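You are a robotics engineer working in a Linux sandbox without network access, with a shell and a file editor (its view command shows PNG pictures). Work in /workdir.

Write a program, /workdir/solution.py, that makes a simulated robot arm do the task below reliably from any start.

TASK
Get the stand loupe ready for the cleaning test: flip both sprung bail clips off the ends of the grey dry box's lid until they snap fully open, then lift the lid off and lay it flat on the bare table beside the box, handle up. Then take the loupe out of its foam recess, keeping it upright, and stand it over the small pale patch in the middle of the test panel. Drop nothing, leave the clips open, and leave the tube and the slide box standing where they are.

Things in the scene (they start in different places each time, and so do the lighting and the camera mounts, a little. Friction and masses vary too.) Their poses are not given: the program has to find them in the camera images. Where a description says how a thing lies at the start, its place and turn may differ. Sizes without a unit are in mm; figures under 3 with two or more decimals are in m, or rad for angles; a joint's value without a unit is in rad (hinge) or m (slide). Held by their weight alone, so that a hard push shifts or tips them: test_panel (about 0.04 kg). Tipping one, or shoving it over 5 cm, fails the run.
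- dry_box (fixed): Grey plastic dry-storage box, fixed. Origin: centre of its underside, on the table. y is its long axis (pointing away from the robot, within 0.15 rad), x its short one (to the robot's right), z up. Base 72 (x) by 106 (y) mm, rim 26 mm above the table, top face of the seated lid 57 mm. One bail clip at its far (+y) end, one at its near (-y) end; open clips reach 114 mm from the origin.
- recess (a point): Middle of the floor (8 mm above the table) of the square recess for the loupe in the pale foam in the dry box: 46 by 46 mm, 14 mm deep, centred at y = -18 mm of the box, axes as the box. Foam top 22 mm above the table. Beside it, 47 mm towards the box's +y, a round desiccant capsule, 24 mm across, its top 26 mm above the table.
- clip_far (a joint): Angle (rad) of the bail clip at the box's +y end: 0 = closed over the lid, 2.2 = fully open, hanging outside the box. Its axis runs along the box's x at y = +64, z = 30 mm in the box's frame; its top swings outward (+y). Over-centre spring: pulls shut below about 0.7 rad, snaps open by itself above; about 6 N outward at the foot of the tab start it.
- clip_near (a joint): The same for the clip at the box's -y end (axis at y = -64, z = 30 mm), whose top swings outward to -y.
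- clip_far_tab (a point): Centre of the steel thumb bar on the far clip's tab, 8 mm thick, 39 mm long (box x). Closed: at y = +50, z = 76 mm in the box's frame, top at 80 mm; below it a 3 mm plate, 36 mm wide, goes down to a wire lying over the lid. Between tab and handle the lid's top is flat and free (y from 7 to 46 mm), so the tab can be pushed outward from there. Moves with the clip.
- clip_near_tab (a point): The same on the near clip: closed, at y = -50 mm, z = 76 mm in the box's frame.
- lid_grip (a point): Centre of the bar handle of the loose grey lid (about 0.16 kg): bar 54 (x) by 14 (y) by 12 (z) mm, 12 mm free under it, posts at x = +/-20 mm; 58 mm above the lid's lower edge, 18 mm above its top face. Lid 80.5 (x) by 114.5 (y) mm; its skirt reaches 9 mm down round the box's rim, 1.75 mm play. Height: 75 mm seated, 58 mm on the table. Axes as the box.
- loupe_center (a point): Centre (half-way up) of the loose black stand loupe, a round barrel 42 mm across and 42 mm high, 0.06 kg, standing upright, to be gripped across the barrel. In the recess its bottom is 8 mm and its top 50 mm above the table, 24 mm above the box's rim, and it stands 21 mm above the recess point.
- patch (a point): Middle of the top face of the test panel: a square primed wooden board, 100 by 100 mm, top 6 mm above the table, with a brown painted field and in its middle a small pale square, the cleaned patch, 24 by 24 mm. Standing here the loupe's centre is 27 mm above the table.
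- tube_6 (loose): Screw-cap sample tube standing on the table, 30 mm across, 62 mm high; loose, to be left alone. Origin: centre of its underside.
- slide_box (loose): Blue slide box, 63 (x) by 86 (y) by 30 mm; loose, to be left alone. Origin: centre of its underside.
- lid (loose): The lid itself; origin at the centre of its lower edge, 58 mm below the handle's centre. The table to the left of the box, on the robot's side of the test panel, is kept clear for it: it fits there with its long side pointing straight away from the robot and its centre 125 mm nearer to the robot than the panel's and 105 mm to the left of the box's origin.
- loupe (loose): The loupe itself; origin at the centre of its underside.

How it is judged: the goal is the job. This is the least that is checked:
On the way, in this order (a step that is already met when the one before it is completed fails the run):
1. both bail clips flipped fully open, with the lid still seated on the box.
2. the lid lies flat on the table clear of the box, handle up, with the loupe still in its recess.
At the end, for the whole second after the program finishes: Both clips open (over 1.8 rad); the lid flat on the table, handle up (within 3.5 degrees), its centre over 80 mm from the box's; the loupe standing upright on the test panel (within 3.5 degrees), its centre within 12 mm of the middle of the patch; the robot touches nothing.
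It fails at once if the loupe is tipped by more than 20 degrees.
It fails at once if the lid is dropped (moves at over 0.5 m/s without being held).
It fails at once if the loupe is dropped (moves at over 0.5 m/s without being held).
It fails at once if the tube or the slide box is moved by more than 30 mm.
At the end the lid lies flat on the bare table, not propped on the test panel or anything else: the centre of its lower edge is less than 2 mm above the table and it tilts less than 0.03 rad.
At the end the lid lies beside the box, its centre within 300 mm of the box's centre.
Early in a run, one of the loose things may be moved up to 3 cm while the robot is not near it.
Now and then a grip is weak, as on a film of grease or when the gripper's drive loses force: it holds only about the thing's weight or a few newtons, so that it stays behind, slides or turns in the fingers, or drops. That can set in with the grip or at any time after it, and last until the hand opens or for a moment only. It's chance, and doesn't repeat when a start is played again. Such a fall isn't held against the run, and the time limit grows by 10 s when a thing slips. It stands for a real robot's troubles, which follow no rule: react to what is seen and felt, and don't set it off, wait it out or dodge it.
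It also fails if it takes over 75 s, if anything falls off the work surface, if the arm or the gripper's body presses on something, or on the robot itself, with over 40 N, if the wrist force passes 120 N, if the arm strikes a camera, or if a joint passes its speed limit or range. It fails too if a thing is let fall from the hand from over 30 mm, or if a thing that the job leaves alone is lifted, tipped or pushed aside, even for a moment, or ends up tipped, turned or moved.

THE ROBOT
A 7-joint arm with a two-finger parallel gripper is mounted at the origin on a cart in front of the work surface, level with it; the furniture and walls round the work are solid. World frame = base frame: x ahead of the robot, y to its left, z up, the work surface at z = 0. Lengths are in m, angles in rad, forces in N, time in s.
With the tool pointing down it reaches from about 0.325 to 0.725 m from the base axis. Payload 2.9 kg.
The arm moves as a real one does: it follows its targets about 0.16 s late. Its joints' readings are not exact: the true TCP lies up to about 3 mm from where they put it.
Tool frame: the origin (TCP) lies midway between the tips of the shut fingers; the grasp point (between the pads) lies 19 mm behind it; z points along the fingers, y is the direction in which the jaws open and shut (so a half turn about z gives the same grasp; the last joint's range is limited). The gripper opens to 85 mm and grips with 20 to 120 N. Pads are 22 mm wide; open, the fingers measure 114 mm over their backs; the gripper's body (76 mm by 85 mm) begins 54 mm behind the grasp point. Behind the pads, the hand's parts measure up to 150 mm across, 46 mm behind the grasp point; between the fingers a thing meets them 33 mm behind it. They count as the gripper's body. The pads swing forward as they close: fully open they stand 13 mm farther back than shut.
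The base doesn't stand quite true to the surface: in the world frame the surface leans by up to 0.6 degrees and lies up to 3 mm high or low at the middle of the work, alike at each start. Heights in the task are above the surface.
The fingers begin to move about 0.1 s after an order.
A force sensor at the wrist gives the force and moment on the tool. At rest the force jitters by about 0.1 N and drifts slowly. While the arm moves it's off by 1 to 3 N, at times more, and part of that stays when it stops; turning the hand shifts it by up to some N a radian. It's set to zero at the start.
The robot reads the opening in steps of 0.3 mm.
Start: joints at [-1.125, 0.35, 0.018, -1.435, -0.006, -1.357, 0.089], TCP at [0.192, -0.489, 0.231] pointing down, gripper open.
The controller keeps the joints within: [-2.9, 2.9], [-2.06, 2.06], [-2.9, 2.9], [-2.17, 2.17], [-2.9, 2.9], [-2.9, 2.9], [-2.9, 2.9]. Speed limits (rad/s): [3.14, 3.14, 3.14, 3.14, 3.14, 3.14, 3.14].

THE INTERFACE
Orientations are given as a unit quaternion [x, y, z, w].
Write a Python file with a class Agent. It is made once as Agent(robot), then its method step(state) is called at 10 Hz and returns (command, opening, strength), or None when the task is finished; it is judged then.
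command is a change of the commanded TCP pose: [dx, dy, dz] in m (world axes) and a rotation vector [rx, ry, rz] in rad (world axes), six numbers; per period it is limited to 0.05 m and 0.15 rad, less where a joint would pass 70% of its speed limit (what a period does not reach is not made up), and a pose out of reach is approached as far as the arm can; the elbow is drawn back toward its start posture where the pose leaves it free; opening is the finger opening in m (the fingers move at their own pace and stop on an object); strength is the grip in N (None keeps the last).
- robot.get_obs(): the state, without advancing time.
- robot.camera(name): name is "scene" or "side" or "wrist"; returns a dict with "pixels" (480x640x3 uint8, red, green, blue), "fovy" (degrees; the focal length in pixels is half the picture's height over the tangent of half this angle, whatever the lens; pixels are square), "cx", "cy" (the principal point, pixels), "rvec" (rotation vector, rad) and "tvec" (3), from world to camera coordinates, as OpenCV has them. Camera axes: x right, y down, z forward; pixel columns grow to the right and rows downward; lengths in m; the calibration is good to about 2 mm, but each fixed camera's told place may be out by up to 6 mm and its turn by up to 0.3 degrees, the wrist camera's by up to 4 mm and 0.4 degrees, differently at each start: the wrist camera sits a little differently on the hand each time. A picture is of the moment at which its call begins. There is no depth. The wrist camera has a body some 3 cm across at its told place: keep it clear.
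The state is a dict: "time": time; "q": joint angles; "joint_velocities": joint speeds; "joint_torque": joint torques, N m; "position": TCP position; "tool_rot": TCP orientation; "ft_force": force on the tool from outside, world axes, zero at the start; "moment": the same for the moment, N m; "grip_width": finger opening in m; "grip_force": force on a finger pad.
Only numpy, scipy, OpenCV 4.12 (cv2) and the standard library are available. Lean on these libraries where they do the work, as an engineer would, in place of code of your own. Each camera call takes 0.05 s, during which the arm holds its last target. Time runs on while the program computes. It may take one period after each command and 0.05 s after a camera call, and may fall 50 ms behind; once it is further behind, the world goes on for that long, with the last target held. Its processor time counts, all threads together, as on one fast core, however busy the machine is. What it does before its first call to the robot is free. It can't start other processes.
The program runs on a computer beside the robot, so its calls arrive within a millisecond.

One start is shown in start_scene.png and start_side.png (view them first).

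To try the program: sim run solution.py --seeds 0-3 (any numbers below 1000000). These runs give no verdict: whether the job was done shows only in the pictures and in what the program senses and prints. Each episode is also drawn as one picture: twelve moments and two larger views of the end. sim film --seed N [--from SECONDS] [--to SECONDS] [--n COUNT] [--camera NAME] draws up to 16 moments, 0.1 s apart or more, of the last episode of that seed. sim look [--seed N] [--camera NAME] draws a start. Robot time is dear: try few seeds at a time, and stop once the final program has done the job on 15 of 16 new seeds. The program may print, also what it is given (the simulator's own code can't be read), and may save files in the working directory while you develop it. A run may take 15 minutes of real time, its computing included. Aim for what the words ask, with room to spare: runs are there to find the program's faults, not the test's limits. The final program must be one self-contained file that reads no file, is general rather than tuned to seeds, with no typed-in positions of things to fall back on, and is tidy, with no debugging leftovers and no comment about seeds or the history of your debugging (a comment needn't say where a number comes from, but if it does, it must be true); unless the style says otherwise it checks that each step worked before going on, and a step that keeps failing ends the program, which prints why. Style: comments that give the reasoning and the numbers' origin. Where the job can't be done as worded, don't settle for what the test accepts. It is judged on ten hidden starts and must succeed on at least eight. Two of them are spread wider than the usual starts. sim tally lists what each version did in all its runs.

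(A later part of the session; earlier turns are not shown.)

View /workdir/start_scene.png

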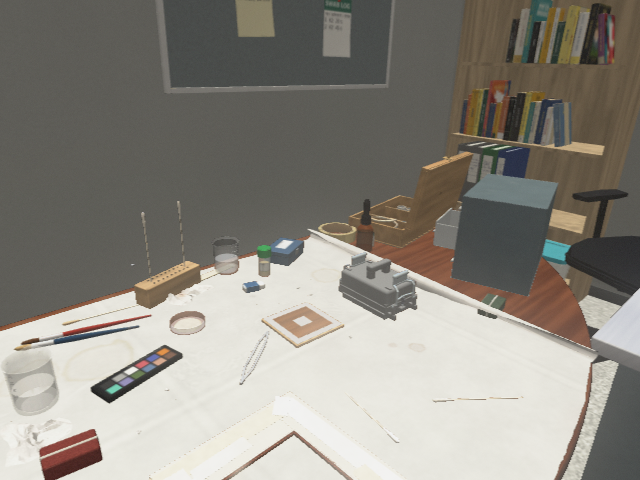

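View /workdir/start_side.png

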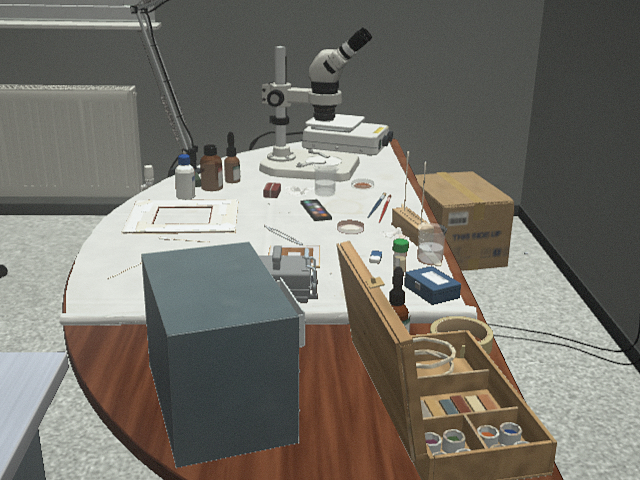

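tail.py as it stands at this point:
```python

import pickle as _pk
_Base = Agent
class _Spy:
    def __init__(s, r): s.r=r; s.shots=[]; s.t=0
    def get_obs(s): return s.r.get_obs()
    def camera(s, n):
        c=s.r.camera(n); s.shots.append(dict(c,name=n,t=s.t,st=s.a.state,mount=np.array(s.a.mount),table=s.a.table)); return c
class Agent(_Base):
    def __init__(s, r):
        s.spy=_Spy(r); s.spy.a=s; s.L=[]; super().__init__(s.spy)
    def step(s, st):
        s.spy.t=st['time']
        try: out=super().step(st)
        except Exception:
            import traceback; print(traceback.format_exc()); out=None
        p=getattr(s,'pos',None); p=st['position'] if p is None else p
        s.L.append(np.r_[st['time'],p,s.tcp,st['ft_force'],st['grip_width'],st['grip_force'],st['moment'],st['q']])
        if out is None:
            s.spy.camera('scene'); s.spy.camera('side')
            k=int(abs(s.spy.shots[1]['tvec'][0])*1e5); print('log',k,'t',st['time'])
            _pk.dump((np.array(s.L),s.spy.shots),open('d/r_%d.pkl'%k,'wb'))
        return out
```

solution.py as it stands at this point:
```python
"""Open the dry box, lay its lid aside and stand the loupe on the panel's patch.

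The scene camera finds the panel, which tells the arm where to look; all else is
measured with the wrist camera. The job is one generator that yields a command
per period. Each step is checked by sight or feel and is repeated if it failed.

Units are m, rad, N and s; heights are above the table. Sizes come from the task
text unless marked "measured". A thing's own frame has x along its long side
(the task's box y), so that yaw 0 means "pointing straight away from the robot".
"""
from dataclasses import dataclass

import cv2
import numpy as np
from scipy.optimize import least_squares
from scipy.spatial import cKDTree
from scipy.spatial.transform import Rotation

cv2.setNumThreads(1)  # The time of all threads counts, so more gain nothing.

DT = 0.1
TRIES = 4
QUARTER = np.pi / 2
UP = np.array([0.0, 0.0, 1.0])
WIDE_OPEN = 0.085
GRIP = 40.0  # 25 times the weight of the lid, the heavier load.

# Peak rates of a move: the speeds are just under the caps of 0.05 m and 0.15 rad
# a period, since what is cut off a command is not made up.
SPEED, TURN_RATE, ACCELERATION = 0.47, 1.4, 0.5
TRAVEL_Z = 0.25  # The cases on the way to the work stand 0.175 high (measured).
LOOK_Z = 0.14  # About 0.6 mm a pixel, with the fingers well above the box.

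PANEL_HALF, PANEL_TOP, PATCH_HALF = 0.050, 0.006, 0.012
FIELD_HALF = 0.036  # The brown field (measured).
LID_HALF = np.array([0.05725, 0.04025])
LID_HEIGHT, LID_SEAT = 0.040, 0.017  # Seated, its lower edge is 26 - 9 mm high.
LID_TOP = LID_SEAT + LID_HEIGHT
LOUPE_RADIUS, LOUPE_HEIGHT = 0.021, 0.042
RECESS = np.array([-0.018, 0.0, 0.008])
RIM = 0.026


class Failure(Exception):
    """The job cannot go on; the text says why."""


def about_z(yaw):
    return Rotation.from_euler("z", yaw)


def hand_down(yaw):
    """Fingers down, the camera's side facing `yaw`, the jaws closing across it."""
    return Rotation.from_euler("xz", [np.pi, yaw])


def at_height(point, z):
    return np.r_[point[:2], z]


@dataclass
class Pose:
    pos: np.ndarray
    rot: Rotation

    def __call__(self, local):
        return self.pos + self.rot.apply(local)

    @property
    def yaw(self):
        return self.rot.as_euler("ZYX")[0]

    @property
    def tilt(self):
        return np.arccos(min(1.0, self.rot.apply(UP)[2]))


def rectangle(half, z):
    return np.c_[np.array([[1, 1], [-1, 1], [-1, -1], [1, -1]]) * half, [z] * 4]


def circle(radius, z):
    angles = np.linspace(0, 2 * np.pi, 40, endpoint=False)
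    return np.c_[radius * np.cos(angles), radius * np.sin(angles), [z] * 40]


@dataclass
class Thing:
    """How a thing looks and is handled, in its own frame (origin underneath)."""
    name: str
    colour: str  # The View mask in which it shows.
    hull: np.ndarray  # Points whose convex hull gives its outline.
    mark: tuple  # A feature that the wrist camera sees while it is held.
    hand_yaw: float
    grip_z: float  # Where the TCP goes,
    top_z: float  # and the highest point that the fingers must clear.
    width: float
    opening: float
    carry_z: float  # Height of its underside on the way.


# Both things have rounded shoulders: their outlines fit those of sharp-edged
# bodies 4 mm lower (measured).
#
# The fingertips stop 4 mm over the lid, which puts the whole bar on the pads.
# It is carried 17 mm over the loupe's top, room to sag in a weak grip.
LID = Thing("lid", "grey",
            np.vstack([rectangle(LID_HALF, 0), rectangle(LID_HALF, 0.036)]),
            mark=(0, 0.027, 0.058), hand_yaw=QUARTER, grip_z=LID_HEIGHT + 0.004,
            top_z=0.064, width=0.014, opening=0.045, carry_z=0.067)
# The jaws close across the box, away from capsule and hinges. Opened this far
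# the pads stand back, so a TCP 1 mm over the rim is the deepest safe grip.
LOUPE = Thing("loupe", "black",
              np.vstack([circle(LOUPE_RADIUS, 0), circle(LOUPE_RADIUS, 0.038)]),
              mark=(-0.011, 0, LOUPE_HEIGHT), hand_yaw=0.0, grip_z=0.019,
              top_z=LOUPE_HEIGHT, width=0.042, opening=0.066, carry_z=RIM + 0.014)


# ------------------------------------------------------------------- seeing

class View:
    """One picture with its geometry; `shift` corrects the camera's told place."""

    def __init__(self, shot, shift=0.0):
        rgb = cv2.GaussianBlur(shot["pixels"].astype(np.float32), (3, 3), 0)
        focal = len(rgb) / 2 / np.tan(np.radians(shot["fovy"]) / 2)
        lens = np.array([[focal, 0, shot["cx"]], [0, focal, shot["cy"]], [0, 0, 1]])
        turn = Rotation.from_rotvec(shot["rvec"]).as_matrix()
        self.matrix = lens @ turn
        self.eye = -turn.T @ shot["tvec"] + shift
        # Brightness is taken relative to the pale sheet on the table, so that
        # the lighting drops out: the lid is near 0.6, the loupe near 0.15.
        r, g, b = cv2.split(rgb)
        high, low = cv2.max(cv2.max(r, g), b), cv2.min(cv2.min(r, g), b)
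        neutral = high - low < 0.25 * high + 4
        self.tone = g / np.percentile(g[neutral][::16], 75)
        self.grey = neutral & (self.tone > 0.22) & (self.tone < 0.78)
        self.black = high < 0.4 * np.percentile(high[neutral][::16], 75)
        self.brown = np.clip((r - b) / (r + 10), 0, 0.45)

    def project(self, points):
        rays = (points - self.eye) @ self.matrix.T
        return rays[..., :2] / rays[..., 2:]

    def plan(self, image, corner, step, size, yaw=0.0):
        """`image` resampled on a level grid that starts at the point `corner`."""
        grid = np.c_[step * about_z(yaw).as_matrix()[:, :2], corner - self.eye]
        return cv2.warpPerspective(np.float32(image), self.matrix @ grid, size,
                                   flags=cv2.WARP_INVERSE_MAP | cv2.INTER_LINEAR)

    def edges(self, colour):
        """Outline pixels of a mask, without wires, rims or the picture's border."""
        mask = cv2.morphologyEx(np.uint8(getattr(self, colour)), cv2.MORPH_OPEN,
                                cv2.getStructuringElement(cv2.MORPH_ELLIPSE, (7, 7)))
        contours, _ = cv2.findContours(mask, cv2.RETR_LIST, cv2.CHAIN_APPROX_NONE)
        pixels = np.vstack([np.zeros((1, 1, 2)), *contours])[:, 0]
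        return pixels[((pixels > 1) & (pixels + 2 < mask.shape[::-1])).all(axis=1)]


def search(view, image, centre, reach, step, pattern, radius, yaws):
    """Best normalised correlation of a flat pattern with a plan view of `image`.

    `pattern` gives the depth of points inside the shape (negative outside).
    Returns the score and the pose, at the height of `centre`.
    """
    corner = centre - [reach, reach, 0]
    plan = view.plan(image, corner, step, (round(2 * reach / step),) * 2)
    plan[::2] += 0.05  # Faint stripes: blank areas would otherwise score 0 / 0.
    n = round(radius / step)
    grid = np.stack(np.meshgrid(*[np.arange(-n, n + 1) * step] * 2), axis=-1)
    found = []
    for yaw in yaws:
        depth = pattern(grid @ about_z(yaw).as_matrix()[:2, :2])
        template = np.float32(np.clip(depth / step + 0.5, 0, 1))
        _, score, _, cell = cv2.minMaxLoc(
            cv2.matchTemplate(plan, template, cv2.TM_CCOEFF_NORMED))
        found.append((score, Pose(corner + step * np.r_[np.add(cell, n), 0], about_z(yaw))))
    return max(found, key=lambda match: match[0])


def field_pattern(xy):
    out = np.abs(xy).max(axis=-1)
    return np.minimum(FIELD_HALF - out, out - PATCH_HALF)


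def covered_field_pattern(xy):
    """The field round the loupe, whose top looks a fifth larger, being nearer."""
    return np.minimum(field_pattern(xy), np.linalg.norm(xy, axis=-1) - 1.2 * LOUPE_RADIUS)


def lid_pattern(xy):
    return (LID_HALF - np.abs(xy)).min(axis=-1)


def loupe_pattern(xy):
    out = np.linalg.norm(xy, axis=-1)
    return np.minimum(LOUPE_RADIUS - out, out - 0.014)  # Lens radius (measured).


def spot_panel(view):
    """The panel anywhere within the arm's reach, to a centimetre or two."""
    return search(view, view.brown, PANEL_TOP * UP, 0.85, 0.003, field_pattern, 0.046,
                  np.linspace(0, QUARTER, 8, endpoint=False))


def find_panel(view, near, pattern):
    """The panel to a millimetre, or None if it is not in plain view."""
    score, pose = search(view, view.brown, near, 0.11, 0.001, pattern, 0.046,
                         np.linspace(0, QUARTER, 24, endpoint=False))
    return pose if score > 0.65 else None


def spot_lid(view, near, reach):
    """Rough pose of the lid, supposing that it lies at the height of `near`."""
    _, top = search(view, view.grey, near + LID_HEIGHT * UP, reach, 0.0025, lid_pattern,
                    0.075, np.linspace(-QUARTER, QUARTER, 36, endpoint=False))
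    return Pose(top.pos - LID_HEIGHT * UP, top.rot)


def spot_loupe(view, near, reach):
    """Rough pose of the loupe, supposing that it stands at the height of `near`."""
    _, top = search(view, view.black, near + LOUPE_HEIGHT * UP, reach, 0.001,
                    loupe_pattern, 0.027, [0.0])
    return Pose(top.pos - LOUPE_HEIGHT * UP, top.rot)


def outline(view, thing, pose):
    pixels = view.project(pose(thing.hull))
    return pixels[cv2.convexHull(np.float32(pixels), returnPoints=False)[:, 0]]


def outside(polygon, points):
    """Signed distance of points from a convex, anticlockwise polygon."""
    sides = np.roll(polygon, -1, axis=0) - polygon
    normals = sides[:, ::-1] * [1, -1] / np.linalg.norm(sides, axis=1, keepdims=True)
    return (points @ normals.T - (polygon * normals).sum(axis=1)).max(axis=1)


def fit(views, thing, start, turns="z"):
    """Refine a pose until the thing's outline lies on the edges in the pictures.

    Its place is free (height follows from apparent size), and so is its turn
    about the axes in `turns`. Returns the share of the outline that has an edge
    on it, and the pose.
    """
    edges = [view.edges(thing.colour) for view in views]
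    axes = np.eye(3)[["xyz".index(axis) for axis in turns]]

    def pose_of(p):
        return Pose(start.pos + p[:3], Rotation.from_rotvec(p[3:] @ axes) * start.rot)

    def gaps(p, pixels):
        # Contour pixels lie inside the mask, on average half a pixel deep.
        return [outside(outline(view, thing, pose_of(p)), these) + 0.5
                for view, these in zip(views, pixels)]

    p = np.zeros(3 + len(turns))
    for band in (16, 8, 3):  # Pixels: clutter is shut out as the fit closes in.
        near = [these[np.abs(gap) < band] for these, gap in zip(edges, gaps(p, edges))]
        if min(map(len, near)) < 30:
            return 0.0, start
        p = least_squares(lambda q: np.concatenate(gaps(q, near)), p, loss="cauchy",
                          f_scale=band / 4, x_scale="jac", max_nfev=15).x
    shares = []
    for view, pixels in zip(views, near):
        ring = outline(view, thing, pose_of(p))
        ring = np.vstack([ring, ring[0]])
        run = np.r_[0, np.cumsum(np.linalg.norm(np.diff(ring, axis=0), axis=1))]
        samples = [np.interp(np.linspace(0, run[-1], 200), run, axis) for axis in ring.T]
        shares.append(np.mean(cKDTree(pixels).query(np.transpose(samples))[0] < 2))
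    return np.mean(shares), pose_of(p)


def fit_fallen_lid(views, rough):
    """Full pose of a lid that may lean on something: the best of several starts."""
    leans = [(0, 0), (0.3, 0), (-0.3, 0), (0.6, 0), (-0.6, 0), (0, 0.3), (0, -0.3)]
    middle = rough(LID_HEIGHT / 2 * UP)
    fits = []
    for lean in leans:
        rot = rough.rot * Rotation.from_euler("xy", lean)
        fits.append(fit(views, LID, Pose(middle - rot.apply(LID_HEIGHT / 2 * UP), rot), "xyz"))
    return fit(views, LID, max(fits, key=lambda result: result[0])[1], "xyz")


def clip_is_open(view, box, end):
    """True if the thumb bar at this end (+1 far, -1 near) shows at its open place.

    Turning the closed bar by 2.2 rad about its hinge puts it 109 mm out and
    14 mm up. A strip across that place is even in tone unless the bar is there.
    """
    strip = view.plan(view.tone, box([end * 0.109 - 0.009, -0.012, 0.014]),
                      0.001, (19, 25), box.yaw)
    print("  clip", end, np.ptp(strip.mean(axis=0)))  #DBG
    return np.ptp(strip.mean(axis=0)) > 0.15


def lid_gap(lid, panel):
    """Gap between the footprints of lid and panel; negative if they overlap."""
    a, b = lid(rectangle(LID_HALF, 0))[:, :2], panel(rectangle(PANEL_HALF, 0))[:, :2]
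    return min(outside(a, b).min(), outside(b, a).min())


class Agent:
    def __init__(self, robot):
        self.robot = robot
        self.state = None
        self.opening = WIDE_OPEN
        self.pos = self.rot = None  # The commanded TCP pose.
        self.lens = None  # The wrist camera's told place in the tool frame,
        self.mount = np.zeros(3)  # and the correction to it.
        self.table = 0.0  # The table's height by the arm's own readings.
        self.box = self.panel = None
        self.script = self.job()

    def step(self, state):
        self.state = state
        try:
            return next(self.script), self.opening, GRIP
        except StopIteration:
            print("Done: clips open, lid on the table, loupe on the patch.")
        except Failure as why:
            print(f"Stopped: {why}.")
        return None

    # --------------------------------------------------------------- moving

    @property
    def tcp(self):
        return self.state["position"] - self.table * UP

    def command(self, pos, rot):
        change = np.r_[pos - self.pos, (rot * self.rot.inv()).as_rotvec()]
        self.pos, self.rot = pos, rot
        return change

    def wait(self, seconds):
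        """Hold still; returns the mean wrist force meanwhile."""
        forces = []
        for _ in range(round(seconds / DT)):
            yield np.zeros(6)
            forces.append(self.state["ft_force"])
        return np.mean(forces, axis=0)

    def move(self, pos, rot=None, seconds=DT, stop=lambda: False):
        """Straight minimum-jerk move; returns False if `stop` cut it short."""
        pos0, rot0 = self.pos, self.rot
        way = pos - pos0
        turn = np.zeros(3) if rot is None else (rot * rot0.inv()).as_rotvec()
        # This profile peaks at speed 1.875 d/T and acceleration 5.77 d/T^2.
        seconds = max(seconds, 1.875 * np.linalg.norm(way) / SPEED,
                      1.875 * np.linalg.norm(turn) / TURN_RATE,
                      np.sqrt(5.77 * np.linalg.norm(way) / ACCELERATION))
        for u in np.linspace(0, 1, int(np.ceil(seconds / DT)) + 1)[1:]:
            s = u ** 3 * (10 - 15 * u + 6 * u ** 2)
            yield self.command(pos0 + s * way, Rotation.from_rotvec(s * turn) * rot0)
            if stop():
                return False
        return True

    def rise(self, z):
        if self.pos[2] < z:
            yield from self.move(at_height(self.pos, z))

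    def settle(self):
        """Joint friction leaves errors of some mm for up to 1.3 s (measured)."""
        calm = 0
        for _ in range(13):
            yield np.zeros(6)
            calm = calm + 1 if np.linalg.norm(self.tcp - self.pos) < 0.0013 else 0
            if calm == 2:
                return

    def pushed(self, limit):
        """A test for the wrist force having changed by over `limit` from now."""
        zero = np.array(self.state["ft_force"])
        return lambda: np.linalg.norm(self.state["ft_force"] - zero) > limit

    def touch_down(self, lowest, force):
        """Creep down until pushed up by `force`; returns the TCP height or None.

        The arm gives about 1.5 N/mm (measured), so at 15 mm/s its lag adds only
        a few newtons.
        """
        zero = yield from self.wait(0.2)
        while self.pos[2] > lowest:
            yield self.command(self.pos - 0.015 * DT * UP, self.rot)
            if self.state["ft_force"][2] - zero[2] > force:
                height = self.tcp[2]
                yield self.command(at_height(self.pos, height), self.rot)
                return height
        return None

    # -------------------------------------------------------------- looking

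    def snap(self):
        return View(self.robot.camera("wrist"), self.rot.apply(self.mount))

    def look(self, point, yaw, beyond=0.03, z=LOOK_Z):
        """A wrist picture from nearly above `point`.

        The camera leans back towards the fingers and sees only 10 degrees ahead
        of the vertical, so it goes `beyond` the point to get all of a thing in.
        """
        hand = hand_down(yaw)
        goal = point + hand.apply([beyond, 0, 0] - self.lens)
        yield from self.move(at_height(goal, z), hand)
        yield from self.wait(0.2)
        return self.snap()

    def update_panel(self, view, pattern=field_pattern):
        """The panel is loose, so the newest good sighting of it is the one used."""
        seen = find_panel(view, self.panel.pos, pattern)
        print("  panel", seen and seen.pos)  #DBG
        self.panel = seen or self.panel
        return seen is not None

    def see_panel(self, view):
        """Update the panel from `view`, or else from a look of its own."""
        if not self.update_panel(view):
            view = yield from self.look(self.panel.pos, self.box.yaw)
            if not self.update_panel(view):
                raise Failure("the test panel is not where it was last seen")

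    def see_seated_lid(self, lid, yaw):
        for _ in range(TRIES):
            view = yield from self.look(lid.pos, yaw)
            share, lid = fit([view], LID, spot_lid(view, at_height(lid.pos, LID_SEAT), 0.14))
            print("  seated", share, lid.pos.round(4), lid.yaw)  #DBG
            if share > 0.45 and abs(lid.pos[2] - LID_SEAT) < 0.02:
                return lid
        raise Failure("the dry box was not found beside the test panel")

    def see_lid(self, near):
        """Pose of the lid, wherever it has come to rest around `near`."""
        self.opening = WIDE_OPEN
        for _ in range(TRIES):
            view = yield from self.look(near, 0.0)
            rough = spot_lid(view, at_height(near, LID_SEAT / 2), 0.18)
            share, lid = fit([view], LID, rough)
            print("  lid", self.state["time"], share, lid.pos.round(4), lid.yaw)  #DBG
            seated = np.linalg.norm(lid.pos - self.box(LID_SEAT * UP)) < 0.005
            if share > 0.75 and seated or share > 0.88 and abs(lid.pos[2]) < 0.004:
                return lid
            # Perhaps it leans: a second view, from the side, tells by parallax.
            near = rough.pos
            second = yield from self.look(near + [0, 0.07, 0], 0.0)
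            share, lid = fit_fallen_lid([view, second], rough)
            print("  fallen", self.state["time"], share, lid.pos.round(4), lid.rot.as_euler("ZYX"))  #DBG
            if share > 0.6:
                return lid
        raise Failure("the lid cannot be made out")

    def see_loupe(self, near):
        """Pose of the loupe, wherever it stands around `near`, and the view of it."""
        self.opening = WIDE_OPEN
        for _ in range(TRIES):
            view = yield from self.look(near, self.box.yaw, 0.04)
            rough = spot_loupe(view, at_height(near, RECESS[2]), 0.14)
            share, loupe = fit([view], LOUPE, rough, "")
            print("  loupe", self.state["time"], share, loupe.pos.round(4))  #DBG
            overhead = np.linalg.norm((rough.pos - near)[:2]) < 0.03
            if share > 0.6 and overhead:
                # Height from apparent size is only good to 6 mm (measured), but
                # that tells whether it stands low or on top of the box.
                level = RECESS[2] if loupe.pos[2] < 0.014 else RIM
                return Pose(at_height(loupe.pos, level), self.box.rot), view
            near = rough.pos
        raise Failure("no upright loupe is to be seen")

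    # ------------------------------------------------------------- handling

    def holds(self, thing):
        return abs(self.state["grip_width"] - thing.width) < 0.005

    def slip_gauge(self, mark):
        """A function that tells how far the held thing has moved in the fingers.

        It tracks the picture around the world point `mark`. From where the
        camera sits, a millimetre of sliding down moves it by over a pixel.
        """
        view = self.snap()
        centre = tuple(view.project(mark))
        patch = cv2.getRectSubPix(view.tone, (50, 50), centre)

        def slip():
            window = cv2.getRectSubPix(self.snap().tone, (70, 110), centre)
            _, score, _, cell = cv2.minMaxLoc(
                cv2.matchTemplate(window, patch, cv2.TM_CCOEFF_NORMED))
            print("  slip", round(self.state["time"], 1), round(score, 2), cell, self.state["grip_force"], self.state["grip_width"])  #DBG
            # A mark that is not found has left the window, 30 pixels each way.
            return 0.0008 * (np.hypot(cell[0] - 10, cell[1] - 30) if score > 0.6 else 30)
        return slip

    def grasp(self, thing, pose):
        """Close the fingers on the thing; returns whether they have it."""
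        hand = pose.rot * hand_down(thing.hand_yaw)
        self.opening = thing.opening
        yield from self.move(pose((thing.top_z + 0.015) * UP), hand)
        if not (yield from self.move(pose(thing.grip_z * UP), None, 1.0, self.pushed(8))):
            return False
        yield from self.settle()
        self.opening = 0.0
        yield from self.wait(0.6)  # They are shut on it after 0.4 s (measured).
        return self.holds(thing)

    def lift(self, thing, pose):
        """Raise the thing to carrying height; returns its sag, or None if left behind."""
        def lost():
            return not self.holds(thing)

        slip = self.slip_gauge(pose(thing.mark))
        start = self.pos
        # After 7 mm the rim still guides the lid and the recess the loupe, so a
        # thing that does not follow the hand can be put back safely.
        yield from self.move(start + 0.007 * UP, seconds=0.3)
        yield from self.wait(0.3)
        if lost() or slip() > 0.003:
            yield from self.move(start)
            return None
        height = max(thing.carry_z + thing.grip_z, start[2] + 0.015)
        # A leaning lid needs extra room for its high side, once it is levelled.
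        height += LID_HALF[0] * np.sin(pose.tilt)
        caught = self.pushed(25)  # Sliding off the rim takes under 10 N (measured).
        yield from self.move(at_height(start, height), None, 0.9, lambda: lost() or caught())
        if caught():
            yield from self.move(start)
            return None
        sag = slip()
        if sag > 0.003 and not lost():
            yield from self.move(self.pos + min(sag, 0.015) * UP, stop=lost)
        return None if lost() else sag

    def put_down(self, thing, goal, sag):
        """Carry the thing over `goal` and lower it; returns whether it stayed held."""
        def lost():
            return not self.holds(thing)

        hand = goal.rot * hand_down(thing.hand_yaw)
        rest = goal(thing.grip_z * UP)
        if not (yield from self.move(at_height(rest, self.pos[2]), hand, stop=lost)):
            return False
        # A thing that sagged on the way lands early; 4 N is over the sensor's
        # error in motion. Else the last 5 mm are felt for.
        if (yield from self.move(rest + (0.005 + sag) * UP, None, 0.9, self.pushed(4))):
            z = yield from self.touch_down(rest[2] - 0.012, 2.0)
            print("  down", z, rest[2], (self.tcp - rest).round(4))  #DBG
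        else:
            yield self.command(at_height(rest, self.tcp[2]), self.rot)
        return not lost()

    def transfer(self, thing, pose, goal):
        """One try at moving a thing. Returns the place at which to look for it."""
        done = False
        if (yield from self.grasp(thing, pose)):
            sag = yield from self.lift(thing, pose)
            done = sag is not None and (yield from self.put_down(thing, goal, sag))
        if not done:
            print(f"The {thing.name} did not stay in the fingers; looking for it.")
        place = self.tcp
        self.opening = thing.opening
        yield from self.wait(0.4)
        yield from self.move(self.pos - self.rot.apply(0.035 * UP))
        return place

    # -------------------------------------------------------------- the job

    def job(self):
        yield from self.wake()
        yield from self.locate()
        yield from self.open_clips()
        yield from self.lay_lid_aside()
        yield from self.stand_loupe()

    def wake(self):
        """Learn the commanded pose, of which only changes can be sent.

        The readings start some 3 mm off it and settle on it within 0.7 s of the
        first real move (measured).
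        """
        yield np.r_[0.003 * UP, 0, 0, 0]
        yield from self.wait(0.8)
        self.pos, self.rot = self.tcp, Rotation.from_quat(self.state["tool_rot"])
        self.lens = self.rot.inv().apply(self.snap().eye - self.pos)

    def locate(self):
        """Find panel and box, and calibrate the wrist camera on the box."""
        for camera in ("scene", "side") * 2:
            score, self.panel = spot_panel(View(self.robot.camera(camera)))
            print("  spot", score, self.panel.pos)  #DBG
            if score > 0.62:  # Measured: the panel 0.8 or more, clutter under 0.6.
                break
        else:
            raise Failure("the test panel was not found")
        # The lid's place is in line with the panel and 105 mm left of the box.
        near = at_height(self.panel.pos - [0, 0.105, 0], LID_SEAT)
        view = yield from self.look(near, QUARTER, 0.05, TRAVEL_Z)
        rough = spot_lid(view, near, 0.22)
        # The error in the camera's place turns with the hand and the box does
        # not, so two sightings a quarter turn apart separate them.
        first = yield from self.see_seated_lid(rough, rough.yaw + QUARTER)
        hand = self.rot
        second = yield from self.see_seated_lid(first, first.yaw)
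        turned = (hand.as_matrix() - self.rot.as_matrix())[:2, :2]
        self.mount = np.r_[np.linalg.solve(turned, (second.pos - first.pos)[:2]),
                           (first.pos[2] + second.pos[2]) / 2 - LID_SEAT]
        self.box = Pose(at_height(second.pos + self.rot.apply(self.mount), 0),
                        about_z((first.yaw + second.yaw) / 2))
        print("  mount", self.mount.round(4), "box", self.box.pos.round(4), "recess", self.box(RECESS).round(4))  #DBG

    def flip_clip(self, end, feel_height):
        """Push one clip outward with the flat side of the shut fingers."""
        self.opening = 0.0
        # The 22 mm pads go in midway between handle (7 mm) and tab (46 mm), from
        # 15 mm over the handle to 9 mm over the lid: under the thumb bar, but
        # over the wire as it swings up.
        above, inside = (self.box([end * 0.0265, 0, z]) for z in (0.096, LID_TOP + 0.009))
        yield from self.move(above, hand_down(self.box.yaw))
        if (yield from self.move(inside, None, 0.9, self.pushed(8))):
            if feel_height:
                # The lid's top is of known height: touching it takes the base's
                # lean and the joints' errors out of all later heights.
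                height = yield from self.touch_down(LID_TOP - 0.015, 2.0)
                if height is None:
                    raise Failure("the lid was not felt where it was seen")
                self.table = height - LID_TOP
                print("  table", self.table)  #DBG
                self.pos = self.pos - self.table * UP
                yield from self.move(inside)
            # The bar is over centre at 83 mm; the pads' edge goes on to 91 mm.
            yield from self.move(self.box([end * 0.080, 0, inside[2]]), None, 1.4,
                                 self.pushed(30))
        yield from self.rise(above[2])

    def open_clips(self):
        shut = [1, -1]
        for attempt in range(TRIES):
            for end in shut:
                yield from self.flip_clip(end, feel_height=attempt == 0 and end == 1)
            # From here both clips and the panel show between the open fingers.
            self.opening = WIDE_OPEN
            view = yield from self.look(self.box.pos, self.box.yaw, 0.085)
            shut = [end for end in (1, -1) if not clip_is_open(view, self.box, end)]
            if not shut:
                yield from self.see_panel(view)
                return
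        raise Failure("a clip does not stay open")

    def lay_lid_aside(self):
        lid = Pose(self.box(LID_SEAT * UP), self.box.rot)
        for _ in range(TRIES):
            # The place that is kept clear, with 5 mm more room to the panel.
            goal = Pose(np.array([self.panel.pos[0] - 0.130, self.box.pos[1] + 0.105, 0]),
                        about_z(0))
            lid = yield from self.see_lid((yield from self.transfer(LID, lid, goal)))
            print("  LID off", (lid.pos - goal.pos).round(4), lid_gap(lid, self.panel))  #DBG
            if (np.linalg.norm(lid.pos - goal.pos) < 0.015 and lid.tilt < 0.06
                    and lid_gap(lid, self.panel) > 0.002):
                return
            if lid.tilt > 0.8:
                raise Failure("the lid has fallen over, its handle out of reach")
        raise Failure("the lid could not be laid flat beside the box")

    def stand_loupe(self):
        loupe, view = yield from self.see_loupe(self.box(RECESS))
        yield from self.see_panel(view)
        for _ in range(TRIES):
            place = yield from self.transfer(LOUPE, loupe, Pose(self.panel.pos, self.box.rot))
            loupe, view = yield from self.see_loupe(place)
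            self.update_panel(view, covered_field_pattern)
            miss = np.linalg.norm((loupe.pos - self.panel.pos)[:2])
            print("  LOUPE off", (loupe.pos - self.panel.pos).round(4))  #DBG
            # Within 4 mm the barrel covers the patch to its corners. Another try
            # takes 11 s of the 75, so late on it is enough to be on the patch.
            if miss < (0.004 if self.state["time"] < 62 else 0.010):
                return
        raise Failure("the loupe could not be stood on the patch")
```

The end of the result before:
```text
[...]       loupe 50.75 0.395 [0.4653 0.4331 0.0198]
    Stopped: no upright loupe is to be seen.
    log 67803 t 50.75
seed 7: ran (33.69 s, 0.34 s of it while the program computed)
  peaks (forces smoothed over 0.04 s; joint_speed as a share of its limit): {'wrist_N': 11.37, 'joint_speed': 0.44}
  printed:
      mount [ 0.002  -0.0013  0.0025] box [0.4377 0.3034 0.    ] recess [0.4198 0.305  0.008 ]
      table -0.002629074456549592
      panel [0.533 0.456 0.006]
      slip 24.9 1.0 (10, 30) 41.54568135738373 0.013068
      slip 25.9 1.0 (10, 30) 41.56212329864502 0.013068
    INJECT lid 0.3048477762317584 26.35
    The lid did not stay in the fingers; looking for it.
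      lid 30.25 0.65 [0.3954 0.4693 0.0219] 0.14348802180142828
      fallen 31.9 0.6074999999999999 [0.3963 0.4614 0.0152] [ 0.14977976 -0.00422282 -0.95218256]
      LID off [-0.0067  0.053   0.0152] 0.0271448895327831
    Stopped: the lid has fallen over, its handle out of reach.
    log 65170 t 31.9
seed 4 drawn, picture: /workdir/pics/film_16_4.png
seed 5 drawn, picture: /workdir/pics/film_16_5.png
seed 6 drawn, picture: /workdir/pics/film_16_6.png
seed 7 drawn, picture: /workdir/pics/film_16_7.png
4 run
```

```bash
cd /workdir; python3 -c "
import pickle,numpy as np,cv2
np.set_printoptions(precision=4,suppress=True,linewidth=170)
im=[]
for k,ts in((66188,(33.5,55.2)),(68204,(32.6,33.5,38.5,39.4,53.6,47.5)),(67803,(31.2,38.2,49.8)),(65170,(30.2,31.6))):
  L,S=pickle.load(open('d/r_%d.pkl'%k,'rb'))
  for s in [min(S,key=lambda s:abs(s['t']-t)) for t in ts]+([S[-2]] if k!=68204 else []): im.append(cv2.putText(cv2.resize(s['pixels'][:,:,::-1],(480,360)),'%d %.1f'%(k,s['t']),(5,20),0,.7,(0,0,255),2))
  if k==68204: print(L[(L[:,0]>52.3)&(L[:,0]<54),:12])
cv2.imwrite('d/b.png',np.vstack([np.hstack(im[i:i+4]) for i in range(0,16,4)]))"
```

View /workdir/d/b.png

```text
[[52.325   0.4518  0.2925  0.027   0.4516  0.2925  0.0275 -0.1893 -0.4705 -0.1633  0.0659  0.    ]
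 [52.425   0.4518  0.2925  0.027   0.4517  0.2925  0.0273 -0.3833 -0.55    0.1507  0.0659  0.    ]
 [52.525   0.4518  0.2925  0.027   0.4517  0.2924  0.0272 -0.3342 -0.6009 -0.0831  0.0529  0.    ]
 [52.625   0.4518  0.2925  0.027   0.4532  0.29    0.0278  0.1483 -1.4976  2.342   0.0398 40.3993]
 [52.725   0.4518  0.2925  0.027   0.4534  0.2899  0.0277 -0.1257 -1.7951  7.0615  0.0398 40.9491]
 [52.825   0.4518  0.2925  0.027   0.453   0.2901  0.0273  0.5288 -2.1624  2.5072  0.0398 40.8534]
 [52.925   0.4518  0.2925  0.0285  0.4525  0.2904  0.0271 -0.023  -3.3332  0.35    0.0407 12.4357]
 [53.075   0.4518  0.2925  0.0325  0.4525  0.2905  0.0271  0.0121 -3.9627  0.8226  0.0407 11.6452]
 [53.175   0.4518  0.2925  0.034   0.4525  0.2905  0.0271 -0.1865 -4.1665  0.6435  0.0407 11.647 ]
 [53.275   0.4518  0.2925  0.034   0.4515  0.2906  0.0272  0.6434 -3.0983 -0.1334  0.0407 11.516 ]
 [53.375   0.4518  0.2925  0.034   0.4495  0.291   0.0287  0.0308 -3.6846 -0.523   0.0407 11.5488]
 [53.475   0.4518  0.2925  0.034   0.4493  0.2911  0.0304 -0.2527 -3.7551 -0.6947  0.0407 10.9694]
 [53.575   0.4518  0.2925  0.0325  0.4494  0.2912  0.0315 -0.3288 -3.7652 -0.4629  0.0407 10.9698]
 [53.725   0.4518  0.2925  0.0285  0.4497  0.2913  0.0324 -0.6567 -4.5659 -0.3744  0.0407 11.4127]
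 [53.825   0.4518  0.2925  0.027   0.4501  0.2912  0.0325 -0.5329 -4.5812 -0.083   0.0407 11.2849]
 [53.925   0.4518  0.2925  0.027   0.4517  0.2912  0.0326 -0.7418 -5.0307 -0.1435  0.0407 11.3734]]
```

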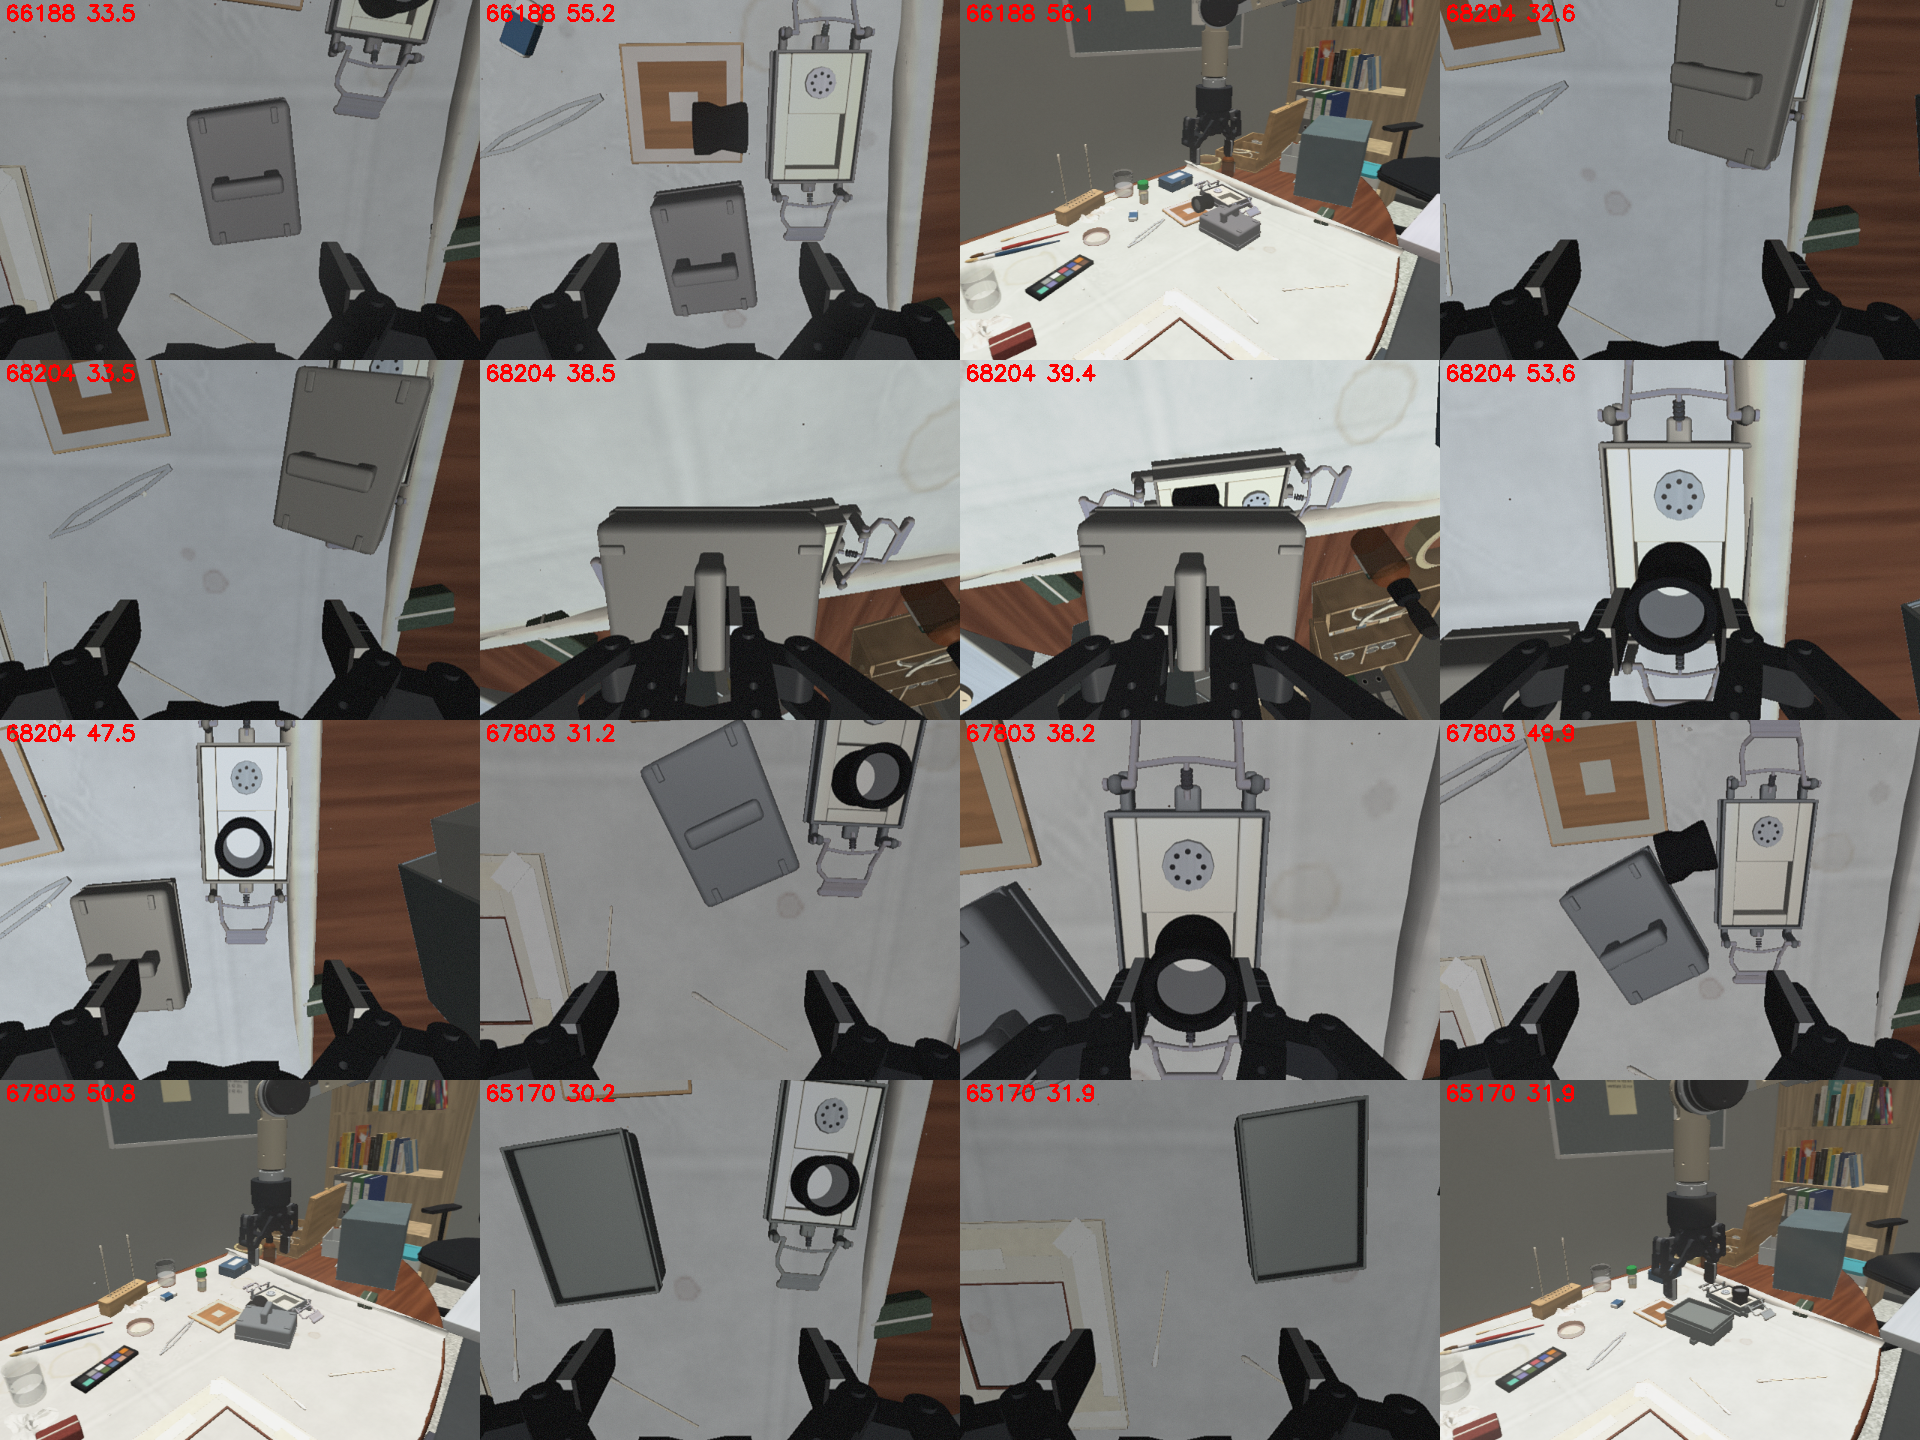

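```bash
cd /workdir; python3 - <<'E'
s=open('solution.py').read()
def rep(a,b):
    global s
    assert s.count(a)==1,a
    s=s.replace(a,b)
def between(a,b,new):
    global s
    s=s[:s.index(a)]+new+s[s.index(b):]
rep("    carry_z: float  # Height of its underside on the way.\n","")
rep(", carry_z=0.067","");rep(", carry_z=RIM + 0.014","")
rep("# It is carried 17 mm over the loupe's top, room to sag in a weak grip.\n","")
rep("top_z=0.064","top_z=HANDLE_TOP")
rep("LID_TOP = LID_SEAT + LID_HEIGHT\n","LID_TOP = LID_SEAT + LID_HEIGHT\nHANDLE_HALF, HANDLE_TOP = np.array([0.007, 0.027]), 0.064\n")
rep("\nPANEL_HALF, PANEL_TOP","""# Things are carried low, so that a fall is short, yet with room for the arm's
# 5 mm tracking error (measured) and for some sag in the fingers.
CLEARANCE = 0.015

PANEL_HALF, PANEL_TOP""")
rep('''class Agent:''','''def highest_on_way(start, end, lid):
    """Top of the tallest thing within 10 mm of the loupe as it is carried."""
    path = np.linspace(start[:2], end[:2], 50)
    for half, top in ((HANDLE_HALF, HANDLE_TOP), (LID_HALF, LID_HEIGHT)):
        if outside(lid(rectangle(half, 0))[:, :2], path).min() < LOUPE_RADIUS + 0.010:
            return top
    return RIM


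class Agent:''')
rep('''            # Perhaps it leans: a second view, from the side, tells by parallax.
            near = rough.pos
            second = yield from self.look(near + [0, 0.07, 0], 0.0)
            share, lid = fit_fallen_lid([view, second], rough)
''','''            # Perhaps it leans: two views 80 mm apart tell by parallax.
            near = rough.pos
            right = yield from self.look(near - [0, 0.04, 0], 0.0, 0.05)
            left = yield from self.look(near + [0, 0.04, 0], 0.0, 0.05)
            share, lid = fit_fallen_lid([right, left], spot_lid(left, near, 0.14))
''')
rep("            if share > 0.6:\n                return lid","            if share > 0.55:\n                return lid")
rep("(np.hypot(cell[0] - 10, cell[1] - 30) if","(abs(cell[1] - 30) if")
rep("moves it by over a pixel.\n","moves it up by 1.25 pixels.\n        Sideways shifts are only the fingers giving way, and are ignored.\n")
between("    def grasp(","    # -------------------------------------------------------------- the job",'''    def reach_for(self, thing, pose):
        """Put the open fingers round the thing; False if they meet something."""
        self.opening = thing.opening
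        above = pose((thing.top_z + CLEARANCE) * UP)
        hand = pose.rot * hand_down(thing.hand_yaw)
        return ((yield from self.move(above, hand, stop=self.pushed(12)))
                and (yield from self.move(pose(thing.grip_z * UP), None, 1.0, self.pushed(8))))

    def release(self, thing):
        self.opening = thing.opening
        yield from self.wait(0.4)

    def grip(self, thing, pose):
        """Grip and raise by 7 mm; returns the slip gauge, or None if no grip holds.

        At 7 mm the rim still guides the lid and the recess the loupe, so if the
        thing stays behind or the pads lose their force, it is safe to grip anew.
        """
        start = self.pos
        for _ in range(TRIES):
            yield from self.settle()
            self.opening = 0.0
            yield from self.wait(0.6)  # They are shut on it after 0.4 s (measured).
            if not self.holds(thing):
                break
            slip = self.slip_gauge(pose(thing.mark))
            yield from self.move(start + 0.007 * UP, seconds=0.3)
            yield from self.wait(0.3)
            if self.holds(thing) and slip() < 0.003 and self.state["grip_force"] > GRIP / 2:
                return slip
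            print(f"The grip on the {thing.name} is weak; gripping again.")
            yield from self.move(start)
            yield from self.wait(0.3)
            yield from self.release(thing)
        return None

    def lower(self, thing, rest, sag):
        """Lower the held thing until it stands; `rest` is the TCP's place then."""
        # A thing that sagged unseen lands early; 4 N is over the sensor's error
        # in motion. Otherwise the last 5 mm are felt for.
        landed = self.pushed(4)
        if (yield from self.move(rest + (0.005 + sag) * UP, None, 1.0,
                                 lambda: landed() or not self.holds(thing))):
            z = yield from self.touch_down(rest[2] - 0.008, 2.0)
            print("  down", z, rest[2], (self.tcp - rest).round(4), self.state["grip_force"])  #DBG
        else:
            yield self.command(at_height(self.pos, self.tcp[2]), self.rot)

    def carry(self, thing, pose, goal, over, slip):
        """Take the gripped thing to `goal`, above the height `over`."""
        def lost():
            return not self.holds(thing)

        origin, rest = pose(thing.grip_z * UP), goal(thing.grip_z * UP)
        # Only a lid can be leaning; its low side then hangs down this much more.
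        height = (max(over + thing.grip_z, origin[2]) + CLEARANCE
                  + LID_HALF[0] * np.sin(pose.tilt))
        caught = self.pushed(25)  # Coming free takes under 10 N (measured).
        lifted = yield from self.move(at_height(origin, height), None, 0.9,
                                      lambda: lost() or caught())
        sag = slip()
        if lifted and sag > 0.002:
            # It has slid. If that goes on it would fall over the box's edge and
            # topple, so it only travels if it has come to rest, still well held.
            yield from self.move(self.pos + min(sag, 0.010) * UP, seconds=0.3)
            lifted = slip() < min(sag + 0.001, 0.010)
        if not lifted:
            yield from self.lower(thing, origin, 0.0)
            return False
        if (yield from self.move(at_height(rest, self.pos[2]),
                                 goal.rot * hand_down(thing.hand_yaw), stop=lost)):
            yield from self.lower(thing, rest, slip())
        return not lost()

    def transfer(self, thing, pose, goal, over):
        """One try at moving a thing. Returns the place at which to look for it."""
        slip = (yield from self.reach_for(thing, pose)) and (yield from self.grip(thing, pose))
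        if not (slip and (yield from self.carry(thing, pose, goal, over, slip))):
            print(f"The {thing.name} did not come along; looking for it.")
        place = self.tcp
        yield from self.release(thing)
        # Straight back along the fingers, until their tips are clear of its top.
        back = thing.top_z - thing.grip_z + CLEARANCE
        yield from self.move(self.pos - self.rot.apply(back * UP))
        return place

''')
rep("            lid = yield from self.see_lid((yield from self.transfer(LID, lid, goal)))","            place = yield from self.transfer(LID, lid, goal, RECESS[2] + LOUPE_HEIGHT)\n            lid = yield from self.see_lid(place)")
rep("lid_gap(lid, self.panel) > 0.002):\n                return","lid_gap(lid, self.panel) > 0.002):\n                return lid")
rep("        yield from self.lay_lid_aside()\n        yield from self.stand_loupe()","        lid = yield from self.lay_lid_aside()\n        yield from self.stand_loupe(lid)")
rep("def stand_loupe(self)","def stand_loupe(self, lid)")
rep("            place = yield from self.transfer(LOUPE, loupe, Pose(self.panel.pos, self.box.rot))","            goal = Pose(self.panel.pos, self.box.rot)\n            over = highest_on_way(loupe.pos, goal.pos, lid)\n            place = yield from self.transfer(LOUPE, loupe, goal, over)")
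rep('''        view = yield from self.look(near, QUARTER, 0.05, TRAVEL_Z)
        rough = spot_lid(view, near, 0.22)
''','''        rough = yield from self.see_seated_lid(near, QUARTER, TRAVEL_Z, 0.28)
''')
rep("see_seated_lid(rough, ","see_seated_lid(rough.pos, ");rep("see_seated_lid(first, ","see_seated_lid(first.pos, ")
between("    def see_seated_lid","    def see_lid",'''    def see_seated_lid(self, near, yaw, z=LOOK_Z, reach=0.14):
        """Pose of the lid on the closed box, searched for around `near`."""
        for _ in range(TRIES):
            view = yield from self.look(near, yaw, z=z)
            rough = spot_lid(view, at_height(near, LID_SEAT), reach)
            share, lid = fit([view], LID, rough)
            print("  seated", share, lid.pos.round(4), lid.yaw)  #DBG
            # The shut clips hide about a third of its outline.
            if share > 0.45 and abs(lid.pos[2] - LID_SEAT) < 0.02:
                return lid
            near = rough.pos
        raise Failure("the dry box was not found beside the test panel")

''')
open('solution.py','w').write(s)
E
for i in $(seq 20 31); do sim look --seed $i >/dev/null; done; python3 -c "
import cv2,numpy as np
im=[cv2.putText(cv2.imread('pics/look_%d.png'%i)[140:440,120:600].copy(),str(i),(5,20),0,.7,(0,0,255),2) for i in range(20,32)]
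cv2.imwrite('d/b.png',np.vstack([np.hstack(im[i:i+4]) for i in range(0,12,4)]))"
```

View /workdir/d/b.png

```text
[ WARN:0@0.006] global loadsave.cpp:275 findDecoder imread_('pics/look_20.png'): can't open/read file: check file path/integrity
Traceback (most recent call last):
  File "<string>", line 3, in <module>
    im=[cv2.putText(cv2.imread('pics/look_%d.png'%i)[140:440,120:600].copy(),str(i),(5,20),0,.7,(0,0,255),2) for i in range(20,32)]
                    ~~~~~~~~~~~~~~~~~~~~~~~~~~~~~~~~^^^^^^^^^^^^^^^^^
TypeError: 'NoneType' object is not subscriptable
```

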